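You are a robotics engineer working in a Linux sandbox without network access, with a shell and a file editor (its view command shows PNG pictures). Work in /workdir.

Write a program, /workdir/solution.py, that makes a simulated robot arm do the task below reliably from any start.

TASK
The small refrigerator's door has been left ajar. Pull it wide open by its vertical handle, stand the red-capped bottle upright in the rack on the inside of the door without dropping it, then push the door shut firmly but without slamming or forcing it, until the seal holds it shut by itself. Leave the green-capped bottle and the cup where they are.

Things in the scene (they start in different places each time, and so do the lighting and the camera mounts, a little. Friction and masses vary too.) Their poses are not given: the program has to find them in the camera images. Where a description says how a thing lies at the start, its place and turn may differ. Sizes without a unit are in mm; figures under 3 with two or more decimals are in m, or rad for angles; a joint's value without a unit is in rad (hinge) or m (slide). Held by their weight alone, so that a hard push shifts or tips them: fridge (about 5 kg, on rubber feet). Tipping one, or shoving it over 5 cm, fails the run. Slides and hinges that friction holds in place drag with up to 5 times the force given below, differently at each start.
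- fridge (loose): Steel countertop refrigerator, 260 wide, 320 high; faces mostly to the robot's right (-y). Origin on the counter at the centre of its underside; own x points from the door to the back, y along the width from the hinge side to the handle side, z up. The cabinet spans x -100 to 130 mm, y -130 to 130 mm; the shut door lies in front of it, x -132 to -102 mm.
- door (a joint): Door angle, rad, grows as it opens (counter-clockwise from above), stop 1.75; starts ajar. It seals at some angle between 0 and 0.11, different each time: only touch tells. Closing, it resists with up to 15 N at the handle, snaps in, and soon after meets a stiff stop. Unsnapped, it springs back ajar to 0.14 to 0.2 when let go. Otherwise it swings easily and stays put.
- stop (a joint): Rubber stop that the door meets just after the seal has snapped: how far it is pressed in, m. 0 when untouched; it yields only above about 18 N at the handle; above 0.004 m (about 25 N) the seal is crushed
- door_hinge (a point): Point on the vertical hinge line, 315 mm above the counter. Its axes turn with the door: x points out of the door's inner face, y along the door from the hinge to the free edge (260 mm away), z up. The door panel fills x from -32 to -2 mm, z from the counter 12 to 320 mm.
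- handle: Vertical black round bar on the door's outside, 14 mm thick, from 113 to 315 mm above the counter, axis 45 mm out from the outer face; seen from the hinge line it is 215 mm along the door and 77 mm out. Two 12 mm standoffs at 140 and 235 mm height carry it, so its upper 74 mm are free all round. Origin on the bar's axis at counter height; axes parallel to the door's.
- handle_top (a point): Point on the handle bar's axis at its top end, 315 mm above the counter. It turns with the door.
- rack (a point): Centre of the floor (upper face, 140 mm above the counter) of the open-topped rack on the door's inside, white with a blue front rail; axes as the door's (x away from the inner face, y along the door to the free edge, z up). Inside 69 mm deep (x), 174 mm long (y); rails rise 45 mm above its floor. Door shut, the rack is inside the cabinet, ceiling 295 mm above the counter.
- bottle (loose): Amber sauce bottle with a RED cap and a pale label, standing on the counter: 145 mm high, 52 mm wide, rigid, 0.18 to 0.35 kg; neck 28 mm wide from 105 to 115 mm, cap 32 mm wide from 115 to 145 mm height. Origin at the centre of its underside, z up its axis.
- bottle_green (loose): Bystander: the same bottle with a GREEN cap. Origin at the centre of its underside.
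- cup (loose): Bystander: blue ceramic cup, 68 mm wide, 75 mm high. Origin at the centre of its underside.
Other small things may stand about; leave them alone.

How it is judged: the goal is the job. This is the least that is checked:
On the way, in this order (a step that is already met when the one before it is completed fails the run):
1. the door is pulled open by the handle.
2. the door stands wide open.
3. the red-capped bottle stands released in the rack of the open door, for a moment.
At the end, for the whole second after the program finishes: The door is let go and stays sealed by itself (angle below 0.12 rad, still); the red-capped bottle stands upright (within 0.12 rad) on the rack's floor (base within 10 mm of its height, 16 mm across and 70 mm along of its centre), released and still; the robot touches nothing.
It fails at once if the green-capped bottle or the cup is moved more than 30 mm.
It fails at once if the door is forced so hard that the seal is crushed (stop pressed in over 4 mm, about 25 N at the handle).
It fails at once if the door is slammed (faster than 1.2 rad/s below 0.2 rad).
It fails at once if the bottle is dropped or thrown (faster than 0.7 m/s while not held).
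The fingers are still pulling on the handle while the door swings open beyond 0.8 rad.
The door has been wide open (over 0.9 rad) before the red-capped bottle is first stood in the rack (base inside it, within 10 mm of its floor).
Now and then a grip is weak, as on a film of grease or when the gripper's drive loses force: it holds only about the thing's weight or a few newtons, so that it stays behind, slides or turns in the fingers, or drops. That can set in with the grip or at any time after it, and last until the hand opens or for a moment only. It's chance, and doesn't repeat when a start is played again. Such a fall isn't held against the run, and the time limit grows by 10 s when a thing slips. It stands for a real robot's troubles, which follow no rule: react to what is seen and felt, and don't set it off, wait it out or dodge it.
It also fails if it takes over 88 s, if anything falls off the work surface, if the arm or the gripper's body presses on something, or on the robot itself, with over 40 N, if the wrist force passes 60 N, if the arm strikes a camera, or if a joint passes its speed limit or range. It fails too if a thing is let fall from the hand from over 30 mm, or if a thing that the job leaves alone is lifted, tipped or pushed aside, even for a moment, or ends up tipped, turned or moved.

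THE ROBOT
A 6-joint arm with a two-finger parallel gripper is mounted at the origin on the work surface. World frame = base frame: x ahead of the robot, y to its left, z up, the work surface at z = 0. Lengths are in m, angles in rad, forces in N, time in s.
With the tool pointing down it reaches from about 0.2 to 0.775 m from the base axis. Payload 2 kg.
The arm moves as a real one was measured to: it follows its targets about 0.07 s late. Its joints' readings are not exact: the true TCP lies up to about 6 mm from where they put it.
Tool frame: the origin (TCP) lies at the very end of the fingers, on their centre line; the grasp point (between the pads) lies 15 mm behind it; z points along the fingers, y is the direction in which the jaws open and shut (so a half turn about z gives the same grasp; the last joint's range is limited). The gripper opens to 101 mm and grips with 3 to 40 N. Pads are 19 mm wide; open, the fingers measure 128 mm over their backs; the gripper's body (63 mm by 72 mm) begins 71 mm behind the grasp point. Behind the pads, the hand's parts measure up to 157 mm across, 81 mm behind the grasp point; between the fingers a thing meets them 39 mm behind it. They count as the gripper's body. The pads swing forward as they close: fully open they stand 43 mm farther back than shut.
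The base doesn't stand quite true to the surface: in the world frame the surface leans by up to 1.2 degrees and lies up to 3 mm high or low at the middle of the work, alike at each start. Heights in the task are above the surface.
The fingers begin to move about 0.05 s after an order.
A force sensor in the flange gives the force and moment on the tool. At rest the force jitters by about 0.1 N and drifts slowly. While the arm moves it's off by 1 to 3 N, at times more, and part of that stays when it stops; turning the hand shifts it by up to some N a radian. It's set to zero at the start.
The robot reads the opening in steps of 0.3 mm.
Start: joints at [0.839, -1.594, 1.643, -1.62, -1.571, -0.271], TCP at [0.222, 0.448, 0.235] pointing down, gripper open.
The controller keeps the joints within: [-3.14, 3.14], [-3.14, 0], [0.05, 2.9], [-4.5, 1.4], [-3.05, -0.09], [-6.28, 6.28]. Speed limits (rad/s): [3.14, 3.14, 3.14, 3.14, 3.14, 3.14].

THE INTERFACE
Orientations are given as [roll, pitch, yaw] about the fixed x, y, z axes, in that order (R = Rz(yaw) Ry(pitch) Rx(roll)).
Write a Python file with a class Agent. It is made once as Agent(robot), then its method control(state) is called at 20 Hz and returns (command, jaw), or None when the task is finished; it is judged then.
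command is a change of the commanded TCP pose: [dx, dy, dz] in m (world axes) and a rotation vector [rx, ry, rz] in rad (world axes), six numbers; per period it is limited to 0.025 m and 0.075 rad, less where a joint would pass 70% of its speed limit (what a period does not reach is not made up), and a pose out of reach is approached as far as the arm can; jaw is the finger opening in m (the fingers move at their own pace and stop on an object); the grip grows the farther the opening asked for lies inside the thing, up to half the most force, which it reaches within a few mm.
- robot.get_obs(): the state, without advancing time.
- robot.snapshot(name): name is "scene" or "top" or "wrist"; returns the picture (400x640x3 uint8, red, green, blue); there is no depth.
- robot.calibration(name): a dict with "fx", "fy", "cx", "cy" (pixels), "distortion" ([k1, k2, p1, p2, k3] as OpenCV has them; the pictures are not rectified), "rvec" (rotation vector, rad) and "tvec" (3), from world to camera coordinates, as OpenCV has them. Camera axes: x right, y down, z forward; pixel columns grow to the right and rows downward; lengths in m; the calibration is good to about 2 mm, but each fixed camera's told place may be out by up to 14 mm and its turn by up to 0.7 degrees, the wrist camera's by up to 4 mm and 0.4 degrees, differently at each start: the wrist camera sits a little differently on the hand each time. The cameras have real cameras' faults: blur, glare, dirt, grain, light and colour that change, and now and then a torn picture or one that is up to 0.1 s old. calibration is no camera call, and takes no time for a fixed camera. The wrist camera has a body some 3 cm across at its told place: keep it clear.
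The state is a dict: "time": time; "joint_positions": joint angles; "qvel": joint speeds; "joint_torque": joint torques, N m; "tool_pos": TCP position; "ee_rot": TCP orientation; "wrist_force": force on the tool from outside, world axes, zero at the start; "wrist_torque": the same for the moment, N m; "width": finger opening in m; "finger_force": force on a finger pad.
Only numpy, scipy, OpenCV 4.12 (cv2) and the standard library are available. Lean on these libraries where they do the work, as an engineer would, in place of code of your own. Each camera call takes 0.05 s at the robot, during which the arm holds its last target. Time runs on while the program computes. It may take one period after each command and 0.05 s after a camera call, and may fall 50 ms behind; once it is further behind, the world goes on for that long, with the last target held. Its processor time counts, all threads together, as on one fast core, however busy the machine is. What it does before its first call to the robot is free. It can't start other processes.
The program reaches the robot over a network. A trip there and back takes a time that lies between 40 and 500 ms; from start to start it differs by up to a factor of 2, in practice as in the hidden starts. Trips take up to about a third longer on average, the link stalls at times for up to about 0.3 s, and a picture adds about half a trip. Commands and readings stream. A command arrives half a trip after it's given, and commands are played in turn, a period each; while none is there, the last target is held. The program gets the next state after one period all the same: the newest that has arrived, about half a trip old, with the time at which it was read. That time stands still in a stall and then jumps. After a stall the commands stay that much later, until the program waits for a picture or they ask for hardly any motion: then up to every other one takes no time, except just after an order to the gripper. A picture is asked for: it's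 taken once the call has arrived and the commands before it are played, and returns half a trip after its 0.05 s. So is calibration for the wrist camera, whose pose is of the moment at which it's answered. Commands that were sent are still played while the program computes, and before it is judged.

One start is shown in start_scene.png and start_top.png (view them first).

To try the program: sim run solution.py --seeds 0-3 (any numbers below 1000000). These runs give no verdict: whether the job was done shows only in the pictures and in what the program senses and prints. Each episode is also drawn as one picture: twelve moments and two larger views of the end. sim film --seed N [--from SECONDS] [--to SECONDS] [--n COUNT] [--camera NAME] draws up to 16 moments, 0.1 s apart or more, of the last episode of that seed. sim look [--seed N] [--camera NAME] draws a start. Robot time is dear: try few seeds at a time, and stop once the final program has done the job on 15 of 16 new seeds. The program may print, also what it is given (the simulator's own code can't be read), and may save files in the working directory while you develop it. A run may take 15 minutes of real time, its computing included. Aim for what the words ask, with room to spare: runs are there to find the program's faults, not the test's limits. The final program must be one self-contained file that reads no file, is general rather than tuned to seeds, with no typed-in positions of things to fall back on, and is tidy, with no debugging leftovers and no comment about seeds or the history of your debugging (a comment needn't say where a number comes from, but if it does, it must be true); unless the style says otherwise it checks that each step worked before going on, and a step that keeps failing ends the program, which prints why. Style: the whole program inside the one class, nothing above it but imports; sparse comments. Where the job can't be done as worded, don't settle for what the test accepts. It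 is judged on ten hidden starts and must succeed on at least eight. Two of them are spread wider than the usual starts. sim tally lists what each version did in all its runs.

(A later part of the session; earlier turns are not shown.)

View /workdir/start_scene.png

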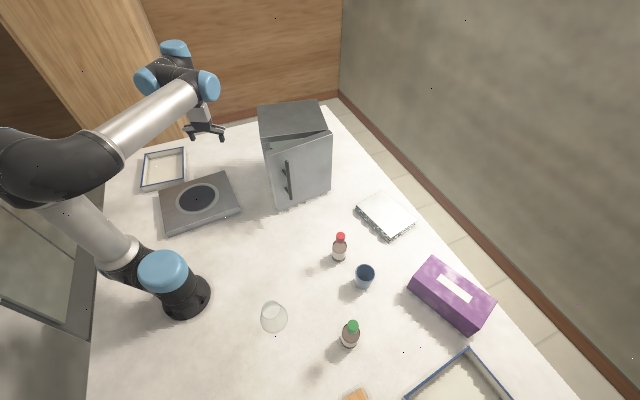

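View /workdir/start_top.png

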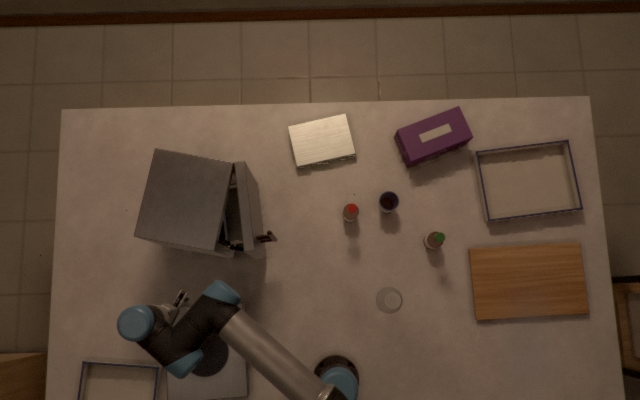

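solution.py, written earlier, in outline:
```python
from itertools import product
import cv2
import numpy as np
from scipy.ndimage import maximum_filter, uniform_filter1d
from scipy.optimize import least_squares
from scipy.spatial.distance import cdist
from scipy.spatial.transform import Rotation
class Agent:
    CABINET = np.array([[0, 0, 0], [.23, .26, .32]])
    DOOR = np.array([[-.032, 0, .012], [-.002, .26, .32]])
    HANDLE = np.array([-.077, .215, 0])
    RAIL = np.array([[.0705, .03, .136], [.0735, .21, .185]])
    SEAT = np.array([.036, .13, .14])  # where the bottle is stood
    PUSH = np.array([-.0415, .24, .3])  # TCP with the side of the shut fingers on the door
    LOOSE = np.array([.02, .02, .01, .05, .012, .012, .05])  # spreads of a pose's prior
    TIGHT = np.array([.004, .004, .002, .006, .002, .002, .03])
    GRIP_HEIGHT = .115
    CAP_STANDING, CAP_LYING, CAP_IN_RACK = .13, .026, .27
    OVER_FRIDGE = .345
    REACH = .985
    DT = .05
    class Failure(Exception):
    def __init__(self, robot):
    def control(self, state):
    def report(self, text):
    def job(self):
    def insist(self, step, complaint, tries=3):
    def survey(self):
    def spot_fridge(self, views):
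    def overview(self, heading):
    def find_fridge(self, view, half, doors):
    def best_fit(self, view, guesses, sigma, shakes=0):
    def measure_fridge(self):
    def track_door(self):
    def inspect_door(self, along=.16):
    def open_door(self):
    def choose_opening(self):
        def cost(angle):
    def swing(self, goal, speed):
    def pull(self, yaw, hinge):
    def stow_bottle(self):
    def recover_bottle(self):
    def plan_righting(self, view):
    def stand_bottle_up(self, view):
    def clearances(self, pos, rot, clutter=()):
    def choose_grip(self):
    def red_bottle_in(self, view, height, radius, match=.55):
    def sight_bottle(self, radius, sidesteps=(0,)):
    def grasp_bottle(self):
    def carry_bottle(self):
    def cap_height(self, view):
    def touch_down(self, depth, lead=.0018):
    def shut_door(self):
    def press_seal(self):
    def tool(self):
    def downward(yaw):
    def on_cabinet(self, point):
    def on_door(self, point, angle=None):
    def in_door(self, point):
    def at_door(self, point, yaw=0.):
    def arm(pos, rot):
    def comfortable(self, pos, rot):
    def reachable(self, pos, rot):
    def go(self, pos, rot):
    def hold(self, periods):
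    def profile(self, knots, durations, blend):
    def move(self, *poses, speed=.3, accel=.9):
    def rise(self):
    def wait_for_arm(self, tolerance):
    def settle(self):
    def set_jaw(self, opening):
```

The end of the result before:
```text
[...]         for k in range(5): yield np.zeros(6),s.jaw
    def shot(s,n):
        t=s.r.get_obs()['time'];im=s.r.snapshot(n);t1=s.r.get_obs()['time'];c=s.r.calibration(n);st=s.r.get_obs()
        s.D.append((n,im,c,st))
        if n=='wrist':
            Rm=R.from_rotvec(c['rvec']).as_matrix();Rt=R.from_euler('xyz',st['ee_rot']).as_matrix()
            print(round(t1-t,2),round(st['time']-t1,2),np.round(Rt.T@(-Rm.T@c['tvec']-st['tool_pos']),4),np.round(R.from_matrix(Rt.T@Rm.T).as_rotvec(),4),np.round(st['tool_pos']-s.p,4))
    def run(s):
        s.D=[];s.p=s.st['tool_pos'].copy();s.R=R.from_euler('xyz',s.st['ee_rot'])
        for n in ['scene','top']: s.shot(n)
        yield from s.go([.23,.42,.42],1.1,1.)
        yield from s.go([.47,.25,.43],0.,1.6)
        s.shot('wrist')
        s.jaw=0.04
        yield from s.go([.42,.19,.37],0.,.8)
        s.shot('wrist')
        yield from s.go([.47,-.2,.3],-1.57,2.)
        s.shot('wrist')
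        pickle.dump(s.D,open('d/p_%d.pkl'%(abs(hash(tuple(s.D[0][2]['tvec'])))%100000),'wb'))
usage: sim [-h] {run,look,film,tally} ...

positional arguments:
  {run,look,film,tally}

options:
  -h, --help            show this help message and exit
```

```bash
cd /workdir && mkdir -p looks && time (for s in $(seq 5000 5071); do f=$(sim look --seed $s --camera top | sed 's/picture: //'); cp $f looks/$s.png; done); python3 - <<'E'
import cv2,numpy as np
for b in range(3):
    o=[]
    for s in range(5000+24*b,5024+24*b):
        im=cv2.imread(f'looks/{s}.png')[70:400,100:540].astype(float)
        im=np.clip(im*125/im.mean(),0,255).astype(np.uint8)
        im=cv2.resize(im,None,fx=.75,fy=.75,interpolation=cv2.INTER_AREA)
        cv2.putText(im,str(s),(3,15),0,.5,(0,255,255),1);o.append(im)
    cv2.imwrite(f'm{b}.png',np.vstack([np.hstack(o[k:k+6]) for k in range(0,24,6)]))
E
```

```text

real	4m1.082s
user	0m3.025s
sys	0m0.889s
```

View /workdir/m0.png

View /workdir/m1.png

View /workdir/m2.png

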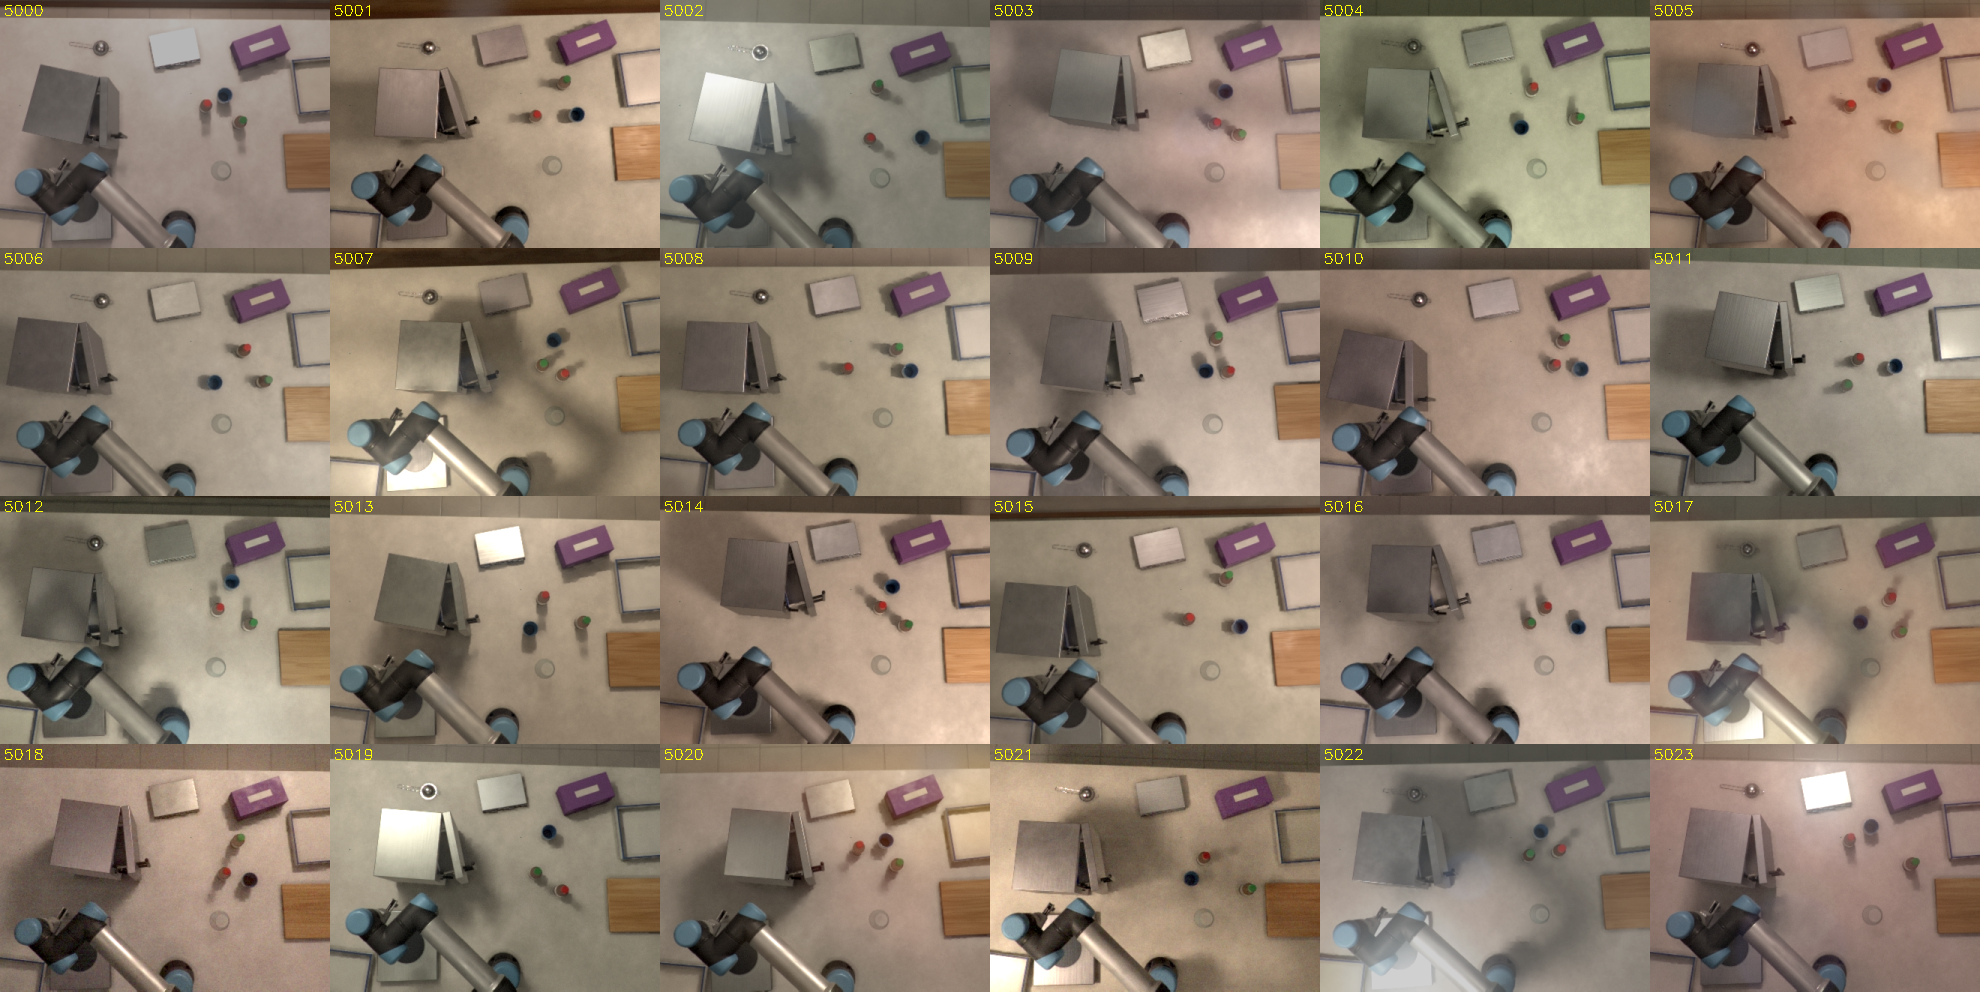

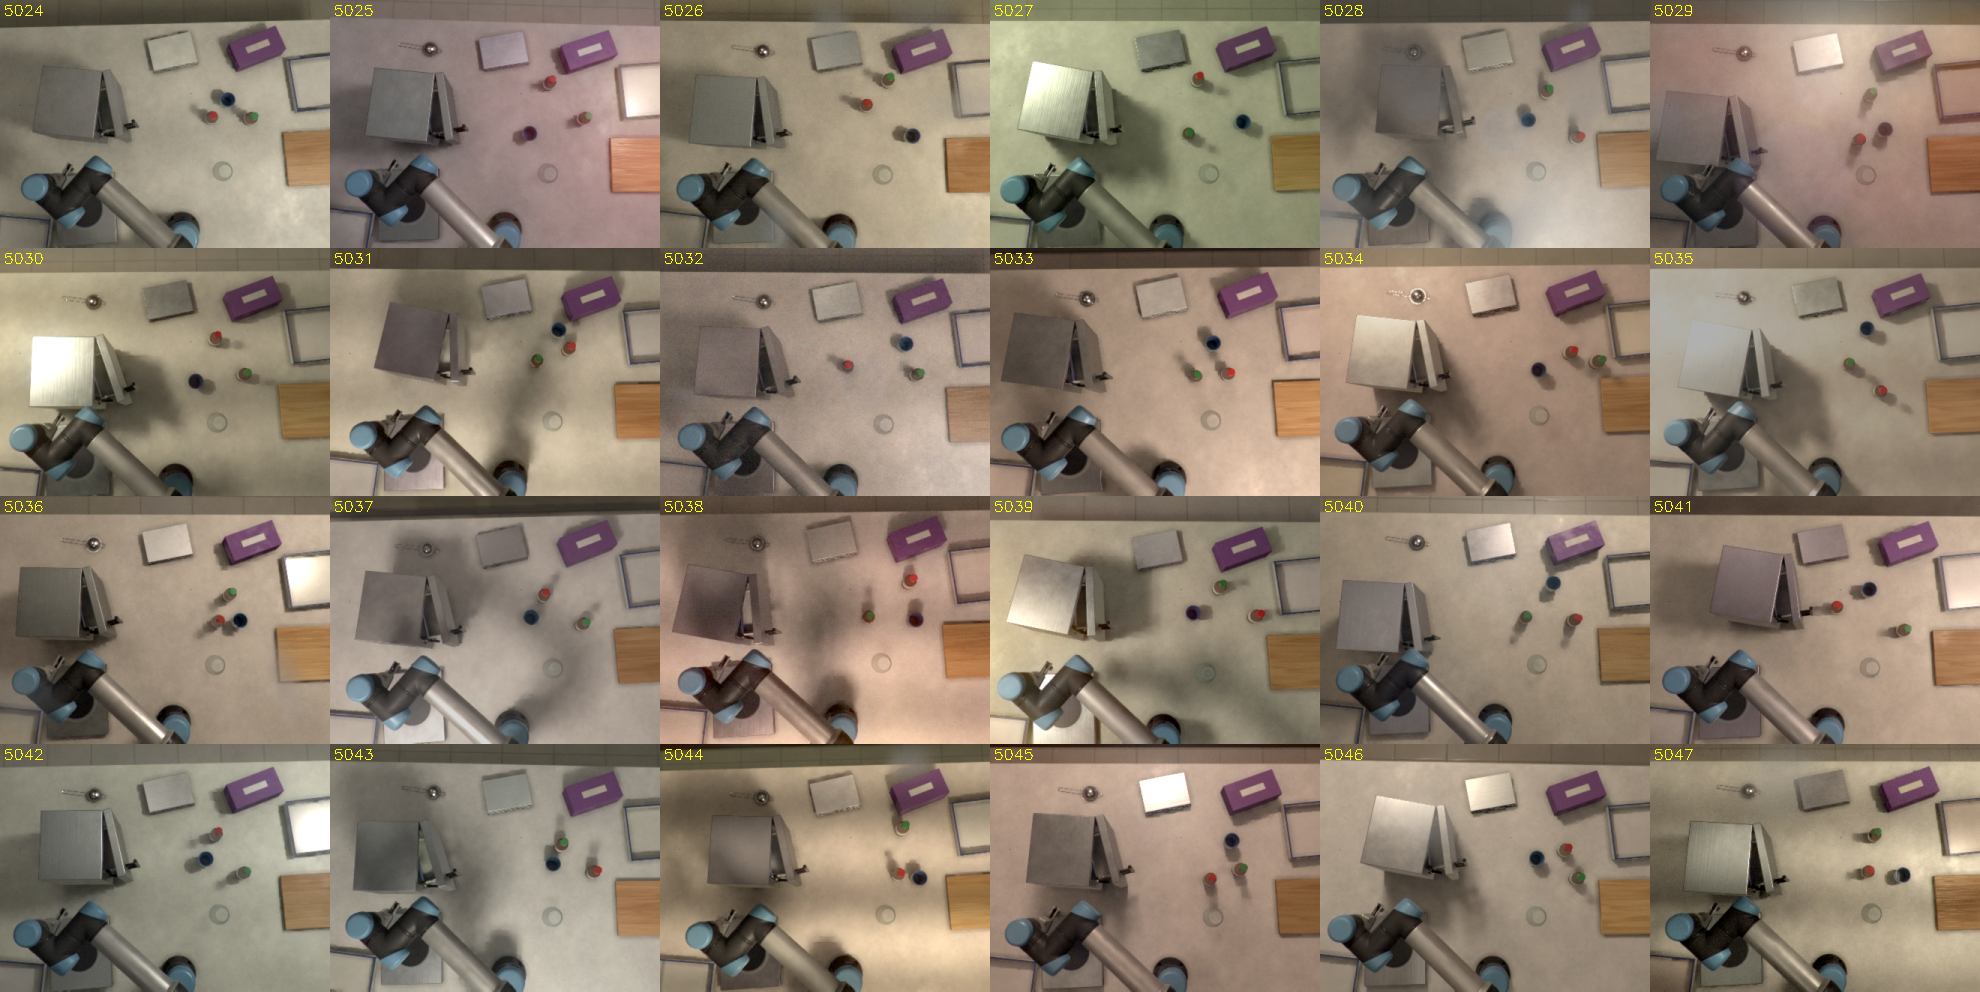

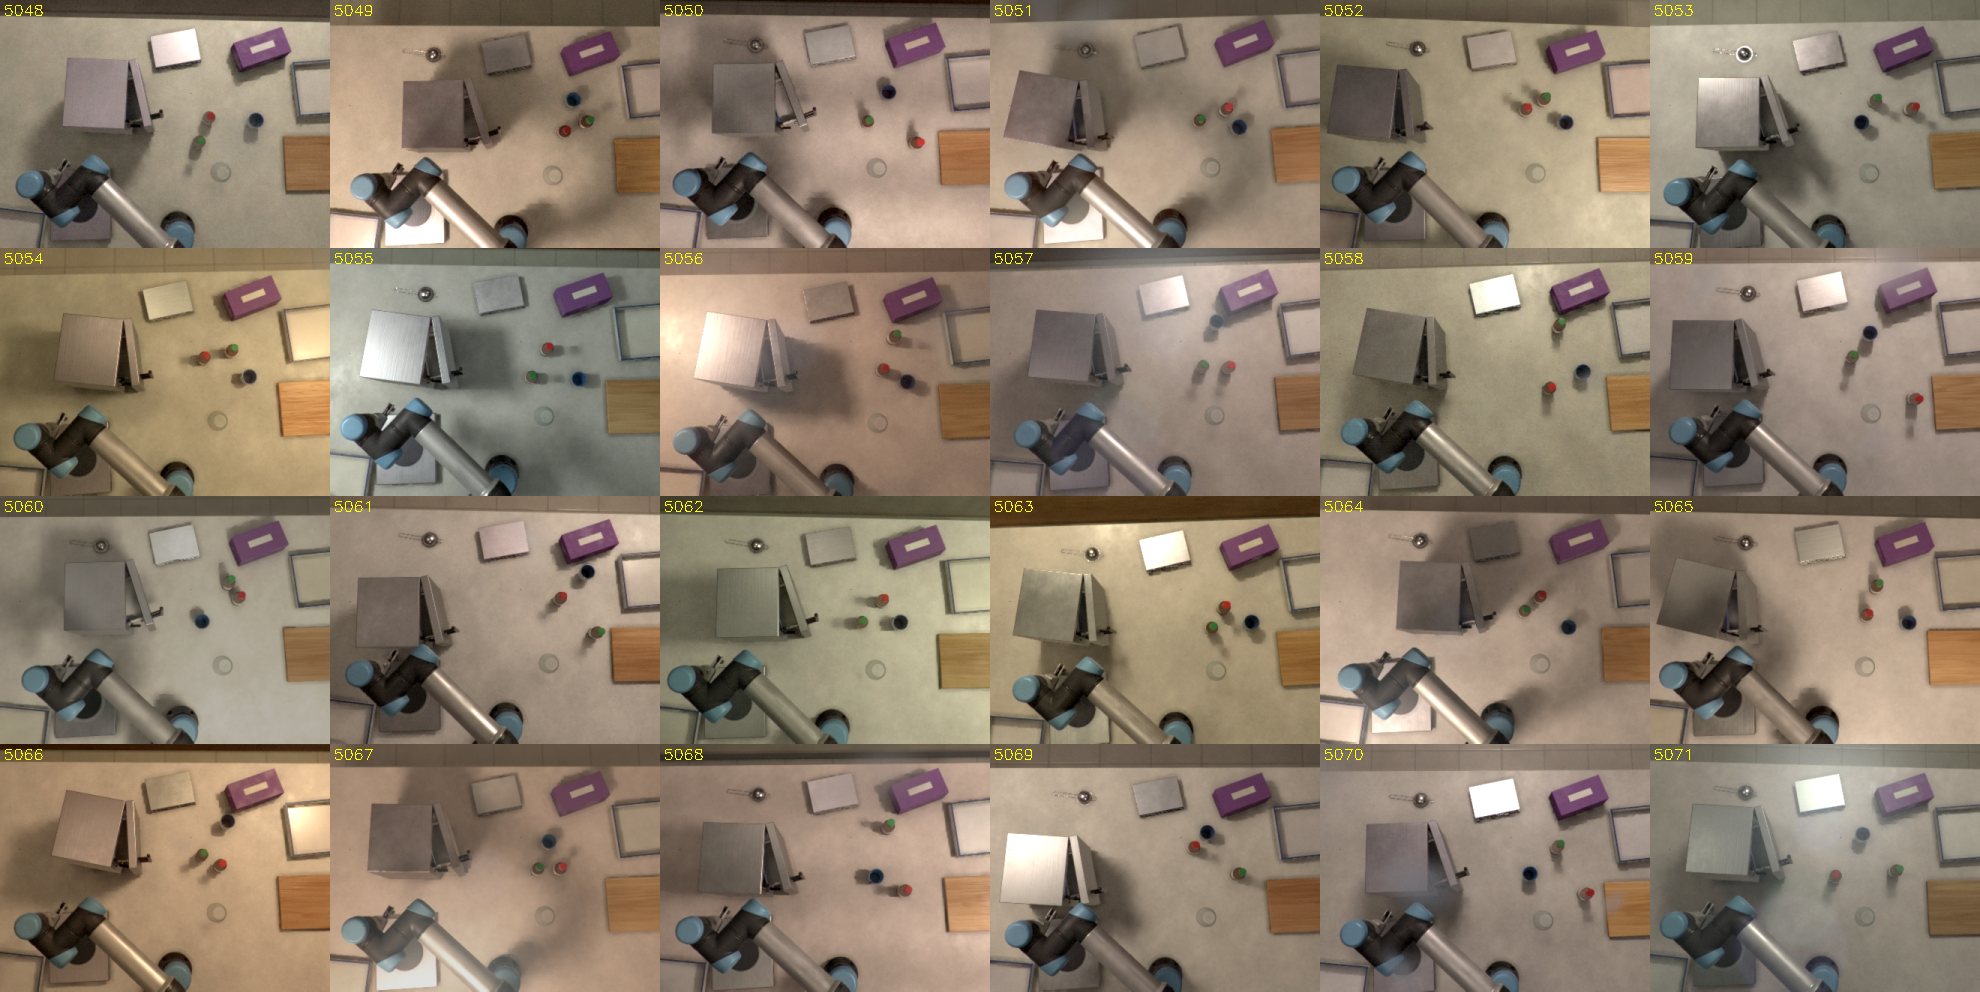

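```bash
cd /workdir && cp pics/look_44.png looks/4005.png && cat > t3.py <<'E'
import pickle,numpy as np,cv2,glob
from solution import *
np.set_printoptions(precision=3,suppress=True,linewidth=200)
log,sh=pickle.load(open('d/r1.pkl','rb'))
v0=[s[2] for s in sh if s[0]=='top'][0]
print(v0['pos'],v0['K'])
out={}
for f in sorted(glob.glob('looks/*.png')):
    im=cv2.imread(f)[:,:,::-1].copy();A=Agent(None)
    v=dict(v0,image=im,tone=A.tone(im))
    A.fridge=A.spot_fridge([v]);A.fridge,sup=A.best_fit(v,[A.fridge],A.LOOSE*[1,1,.1,1,.1,.1,1])
    r=A.triangulate_cap([v],'red',.13)[1];g=A.triangulate_cap([v],'green',.13)[1]
    def pol(p):
        if p is None: return 'none'
        l=(p-A.fridge[:3])@A.frame(A.fridge);return '%.3f@%.2f'%(np.hypot(*l[:2]),np.arctan2(-l[0],l[1]))
    print(f[6:10],A.fridge[[0,1,3,6]],'%.2f'%sup,'red',pol(r),'green',pol(g))
    out[int(f[6:10])]=(A.fridge,r,g)
pickle.dump((v0,out),open('d/looks.pkl','wb'))
E
python3 t3.py
```

```text
[0.255 0.064 1.726] [[507.111   0.    324.722]
 [  0.    507.111 212.833]
 [  0.      0.      1.   ]]
4005 [0.629 0.185 1.502 0.352] 0.97 red 0.216@1.29 green 0.551@1.15
5000 [0.603 0.318 1.334 0.234] 0.90 red 0.434@1.63 green 0.596@1.55
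5001 [0.632 0.279 1.535 0.318] 0.81 red 0.414@1.22 green 0.519@1.60
5002 [0.576 0.294 1.351 0.353] 0.88 red 0.457@1.35 green 0.459@1.87
5003 [0.68  0.198 1.414 0.235] 0.96 red 0.454@1.18 green 0.571@1.20
5004 [0.626 0.279 1.5   0.374] 0.82 red 0.420@1.58 green 0.632@1.38
5005 [0.647 0.28  1.5   0.267] 0.87 red 0.383@1.31 green 0.607@1.27
5006 [0.611 0.399 1.44  0.325] 0.88 red 0.680@1.59 green 0.790@1.43
5007 [0.608 0.196 1.497 0.336] 0.96 red 0.455@1.24 green 0.357@1.27
5008 [0.612 0.361 1.515 0.245] 0.93 red 0.416@1.25 green 0.610@1.51
5009 [0.609 0.23  1.408 0.298] 0.80 red 0.505@1.39 green 0.434@1.70
5010 [0.541 0.377 1.35  0.264] 0.79 red 0.611@1.68 green 0.655@1.86
5011 [0.695 0.207 1.378 0.276] 0.89 red 0.381@1.23 green 0.411@0.92
5012 [0.598 0.34  1.434 0.254] 0.88 red 0.513@1.50 green 0.663@1.44
5013 [0.64  0.247 1.374 0.34 ] 0.92 red 0.402@1.53 green 0.598@1.41
5014 [0.715 0.203 1.445 0.374] 0.79 red 0.434@1.17 green 0.568@1.14
5015 [0.547 0.405 1.477 0.056] 0.53 red 0.491@1.46 green 0.661@1.79
5016 [0.707 0.269 1.511 0.333] 0.90 red 0.509@1.20 green 0.481@1.02
5017 [0.601 0.306 1.522 0.251] 0.91 red 0.567@1.50 green 0.641@1.28
5018 [0.661 0.237 1.418 0.244] 0.95 red 0.487@1.21 green 0.502@1.54
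5019 [0.636 0.271 1.474 0.292] 0.92 red 0.569@1.13 green 0.434@1.16
5020 [0.637 0.197 1.481 0.273] 0.81 red 0.291@1.31 green 0.476@1.28
5021 [0.593 0.353 1.493 0.238] 0.94 red 0.508@1.44 green 0.728@1.31
5022 [0.617 0.305 1.449 0.288] 0.86 red 0.569@1.52 green 0.443@1.43
5023 [0.624 0.312 1.416 0.277] 0.84 red 0.397@1.59 green 0.685@1.49
5024 [0.63  0.308 1.454 0.311] 0.87 red 0.467@1.35 green 0.635@1.43
5025 [0.619 0.297 1.459 0.26 ] 0.93 red 0.471@1.70 green 0.640@1.44
5026 [0.603 0.327 1.504 0.206] 0.92 red 0.444@1.47 green 0.542@1.71
5027 [0.623 0.305 1.375 0.293] 0.94 red 0.429@1.82 green 0.437@1.24
5028 [0.64  0.233 1.503 0.259] 0.84 red 0.618@1.21 green 0.442@1.52
5029 [0.53  0.4   1.451 0.346] 0.84 red 0.544@1.40 green 0.581@1.77
5030 [0.557 0.336 1.545 0.357] 0.92 red 0.491@1.67 green 0.624@1.40
5031 [0.649 0.244 1.361 0.226] 0.88 red 0.510@1.58 green 0.389@1.38
5032 [0.593 0.313 1.522 0.298] 0.86 red 0.360@1.28 green 0.664@1.37
5033 [0.621 0.378 1.424 0.095] 0.35 red 0.653@1.42 green 0.522@1.34
5034 [0.62  0.33  1.449 0.313] 0.87 red 0.643@1.55 green 0.767@1.52
5035 [0.586 0.309 1.388 0.319] 0.89 red 0.566@1.34 green 0.401@1.49
5036 [0.624 0.386 1.532 0.308] 0.90 red 0.577@1.28 green 0.608@1.50
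5037 [0.588 0.331 1.451 0.041] 0.64 red 0.478@1.62 green 0.665@1.44
5038 [0.596 0.361 1.373 0.297] 0.85 red 0.670@1.79 green 0.500@1.49
5039 [0.626 0.338 1.33  0.292] 0.87 red 0.730@1.58 green 0.561@1.75
5040 [0.565 0.375 1.491 0.239] 0.95 red 0.706@1.47 green 0.495@1.43
5041 [0.672 0.188 1.386 0.306] 0.88 red 0.272@1.09 green 0.575@1.26
5042 [0.645 0.306 1.562 0.23 ] 0.87 red 0.467@1.47 green 0.621@1.21
5043 [0.602 0.359 1.546 0.31 ] 0.91 red 0.740@1.35 green 0.587@1.50
5044 [0.619 0.268 1.526 0.257] 0.85 red 0.556@1.24 green 0.545@1.62
5045 [0.618 0.298 1.481 0.348] 0.80 red 0.515@1.21 green 0.626@1.37
5046 [0.658 0.256 1.359 0.347] 0.94 red 0.556@1.53 green 0.644@1.36
5047 [0.586 0.306 1.485 0.287] 0.92 red 0.493@1.33 green 0.504@1.67
5048 [0.667 0.208 1.513 0.275] 0.95 red 0.383@1.09 green 0.412@0.82
5049 [0.592 0.188 1.572 0.267] 0.91 red 0.453@1.15 green 0.537@1.31
5050 [0.653 0.257 1.551 0.375] 0.88 red 0.652@1.12 green 0.423@1.10
5051 [0.59  0.356 1.366 0.118] 0.44 red 0.604@1.64 green 0.497@1.51
5052 [0.636 0.404 1.483 0.076] 0.60 red 0.530@1.42 green 0.604@1.53
5053 [0.599 0.279 1.551 0.344] 0.96 red 0.640@1.45 green 0.480@1.49
5054 [0.628 0.228 1.461 0.226] 0.82 red 0.350@1.33 green 0.463@1.49
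5055 [0.636 0.312 1.434 0.291] 0.71 red 0.480@1.52 green 0.453@1.22
5056 [0.624 0.291 1.407 0.311] 0.81 red 0.502@1.39 green 0.531@1.69
5057 [0.647 0.293 1.475 0.264] 0.83 red 0.575@1.34 green 0.466@1.28
5058 [0.635 0.292 1.389 0.212] 0.89 red 0.563@1.27 green 0.556@1.79
5059 [0.622 0.376 1.543 0.283] 0.93 red 0.794@1.21 green 0.484@1.37
5060 [0.646 0.218 1.571 0.289] 0.83 red 0.485@1.35 green 0.435@1.49
5061 [0.589 0.354 1.564 0.241] 0.94 red 0.575@1.49 green 0.755@1.30
5062 [0.625 0.246 1.577 0.307] 0.91 red 0.439@1.35 green 0.384@1.05
5063 [0.601 0.341 1.457 0.195] 0.74 red 0.582@1.51 green 0.549@1.33
5064 [0.638 0.158 1.509 0.279] 0.96 red 0.343@1.36 green 0.304@1.10
5065 [0.61  0.371 1.317 0.323] 0.89 red 0.547@1.56 green 0.578@1.80
5066 [0.682 0.22  1.362 0.256] 0.89 red 0.452@1.26 green 0.360@1.26
5067 [0.669 0.309 1.54  0.335] 0.87 red 0.570@1.19 green 0.482@1.11
5068 [0.59  0.298 1.524 0.328] 0.94 red 0.622@1.21 green 0.514@1.70
5069 [0.545 0.395 1.49  0.265] 0.83 red 0.497@1.63 green 0.703@1.47
5070 [0.598 0.288 1.575 0.331] 0.93 red 0.705@1.17 green 0.543@1.46
5071 [0.657 0.302 1.486 0.36 ] 0.93 red 0.403@1.00 green 0.628@1.29
```

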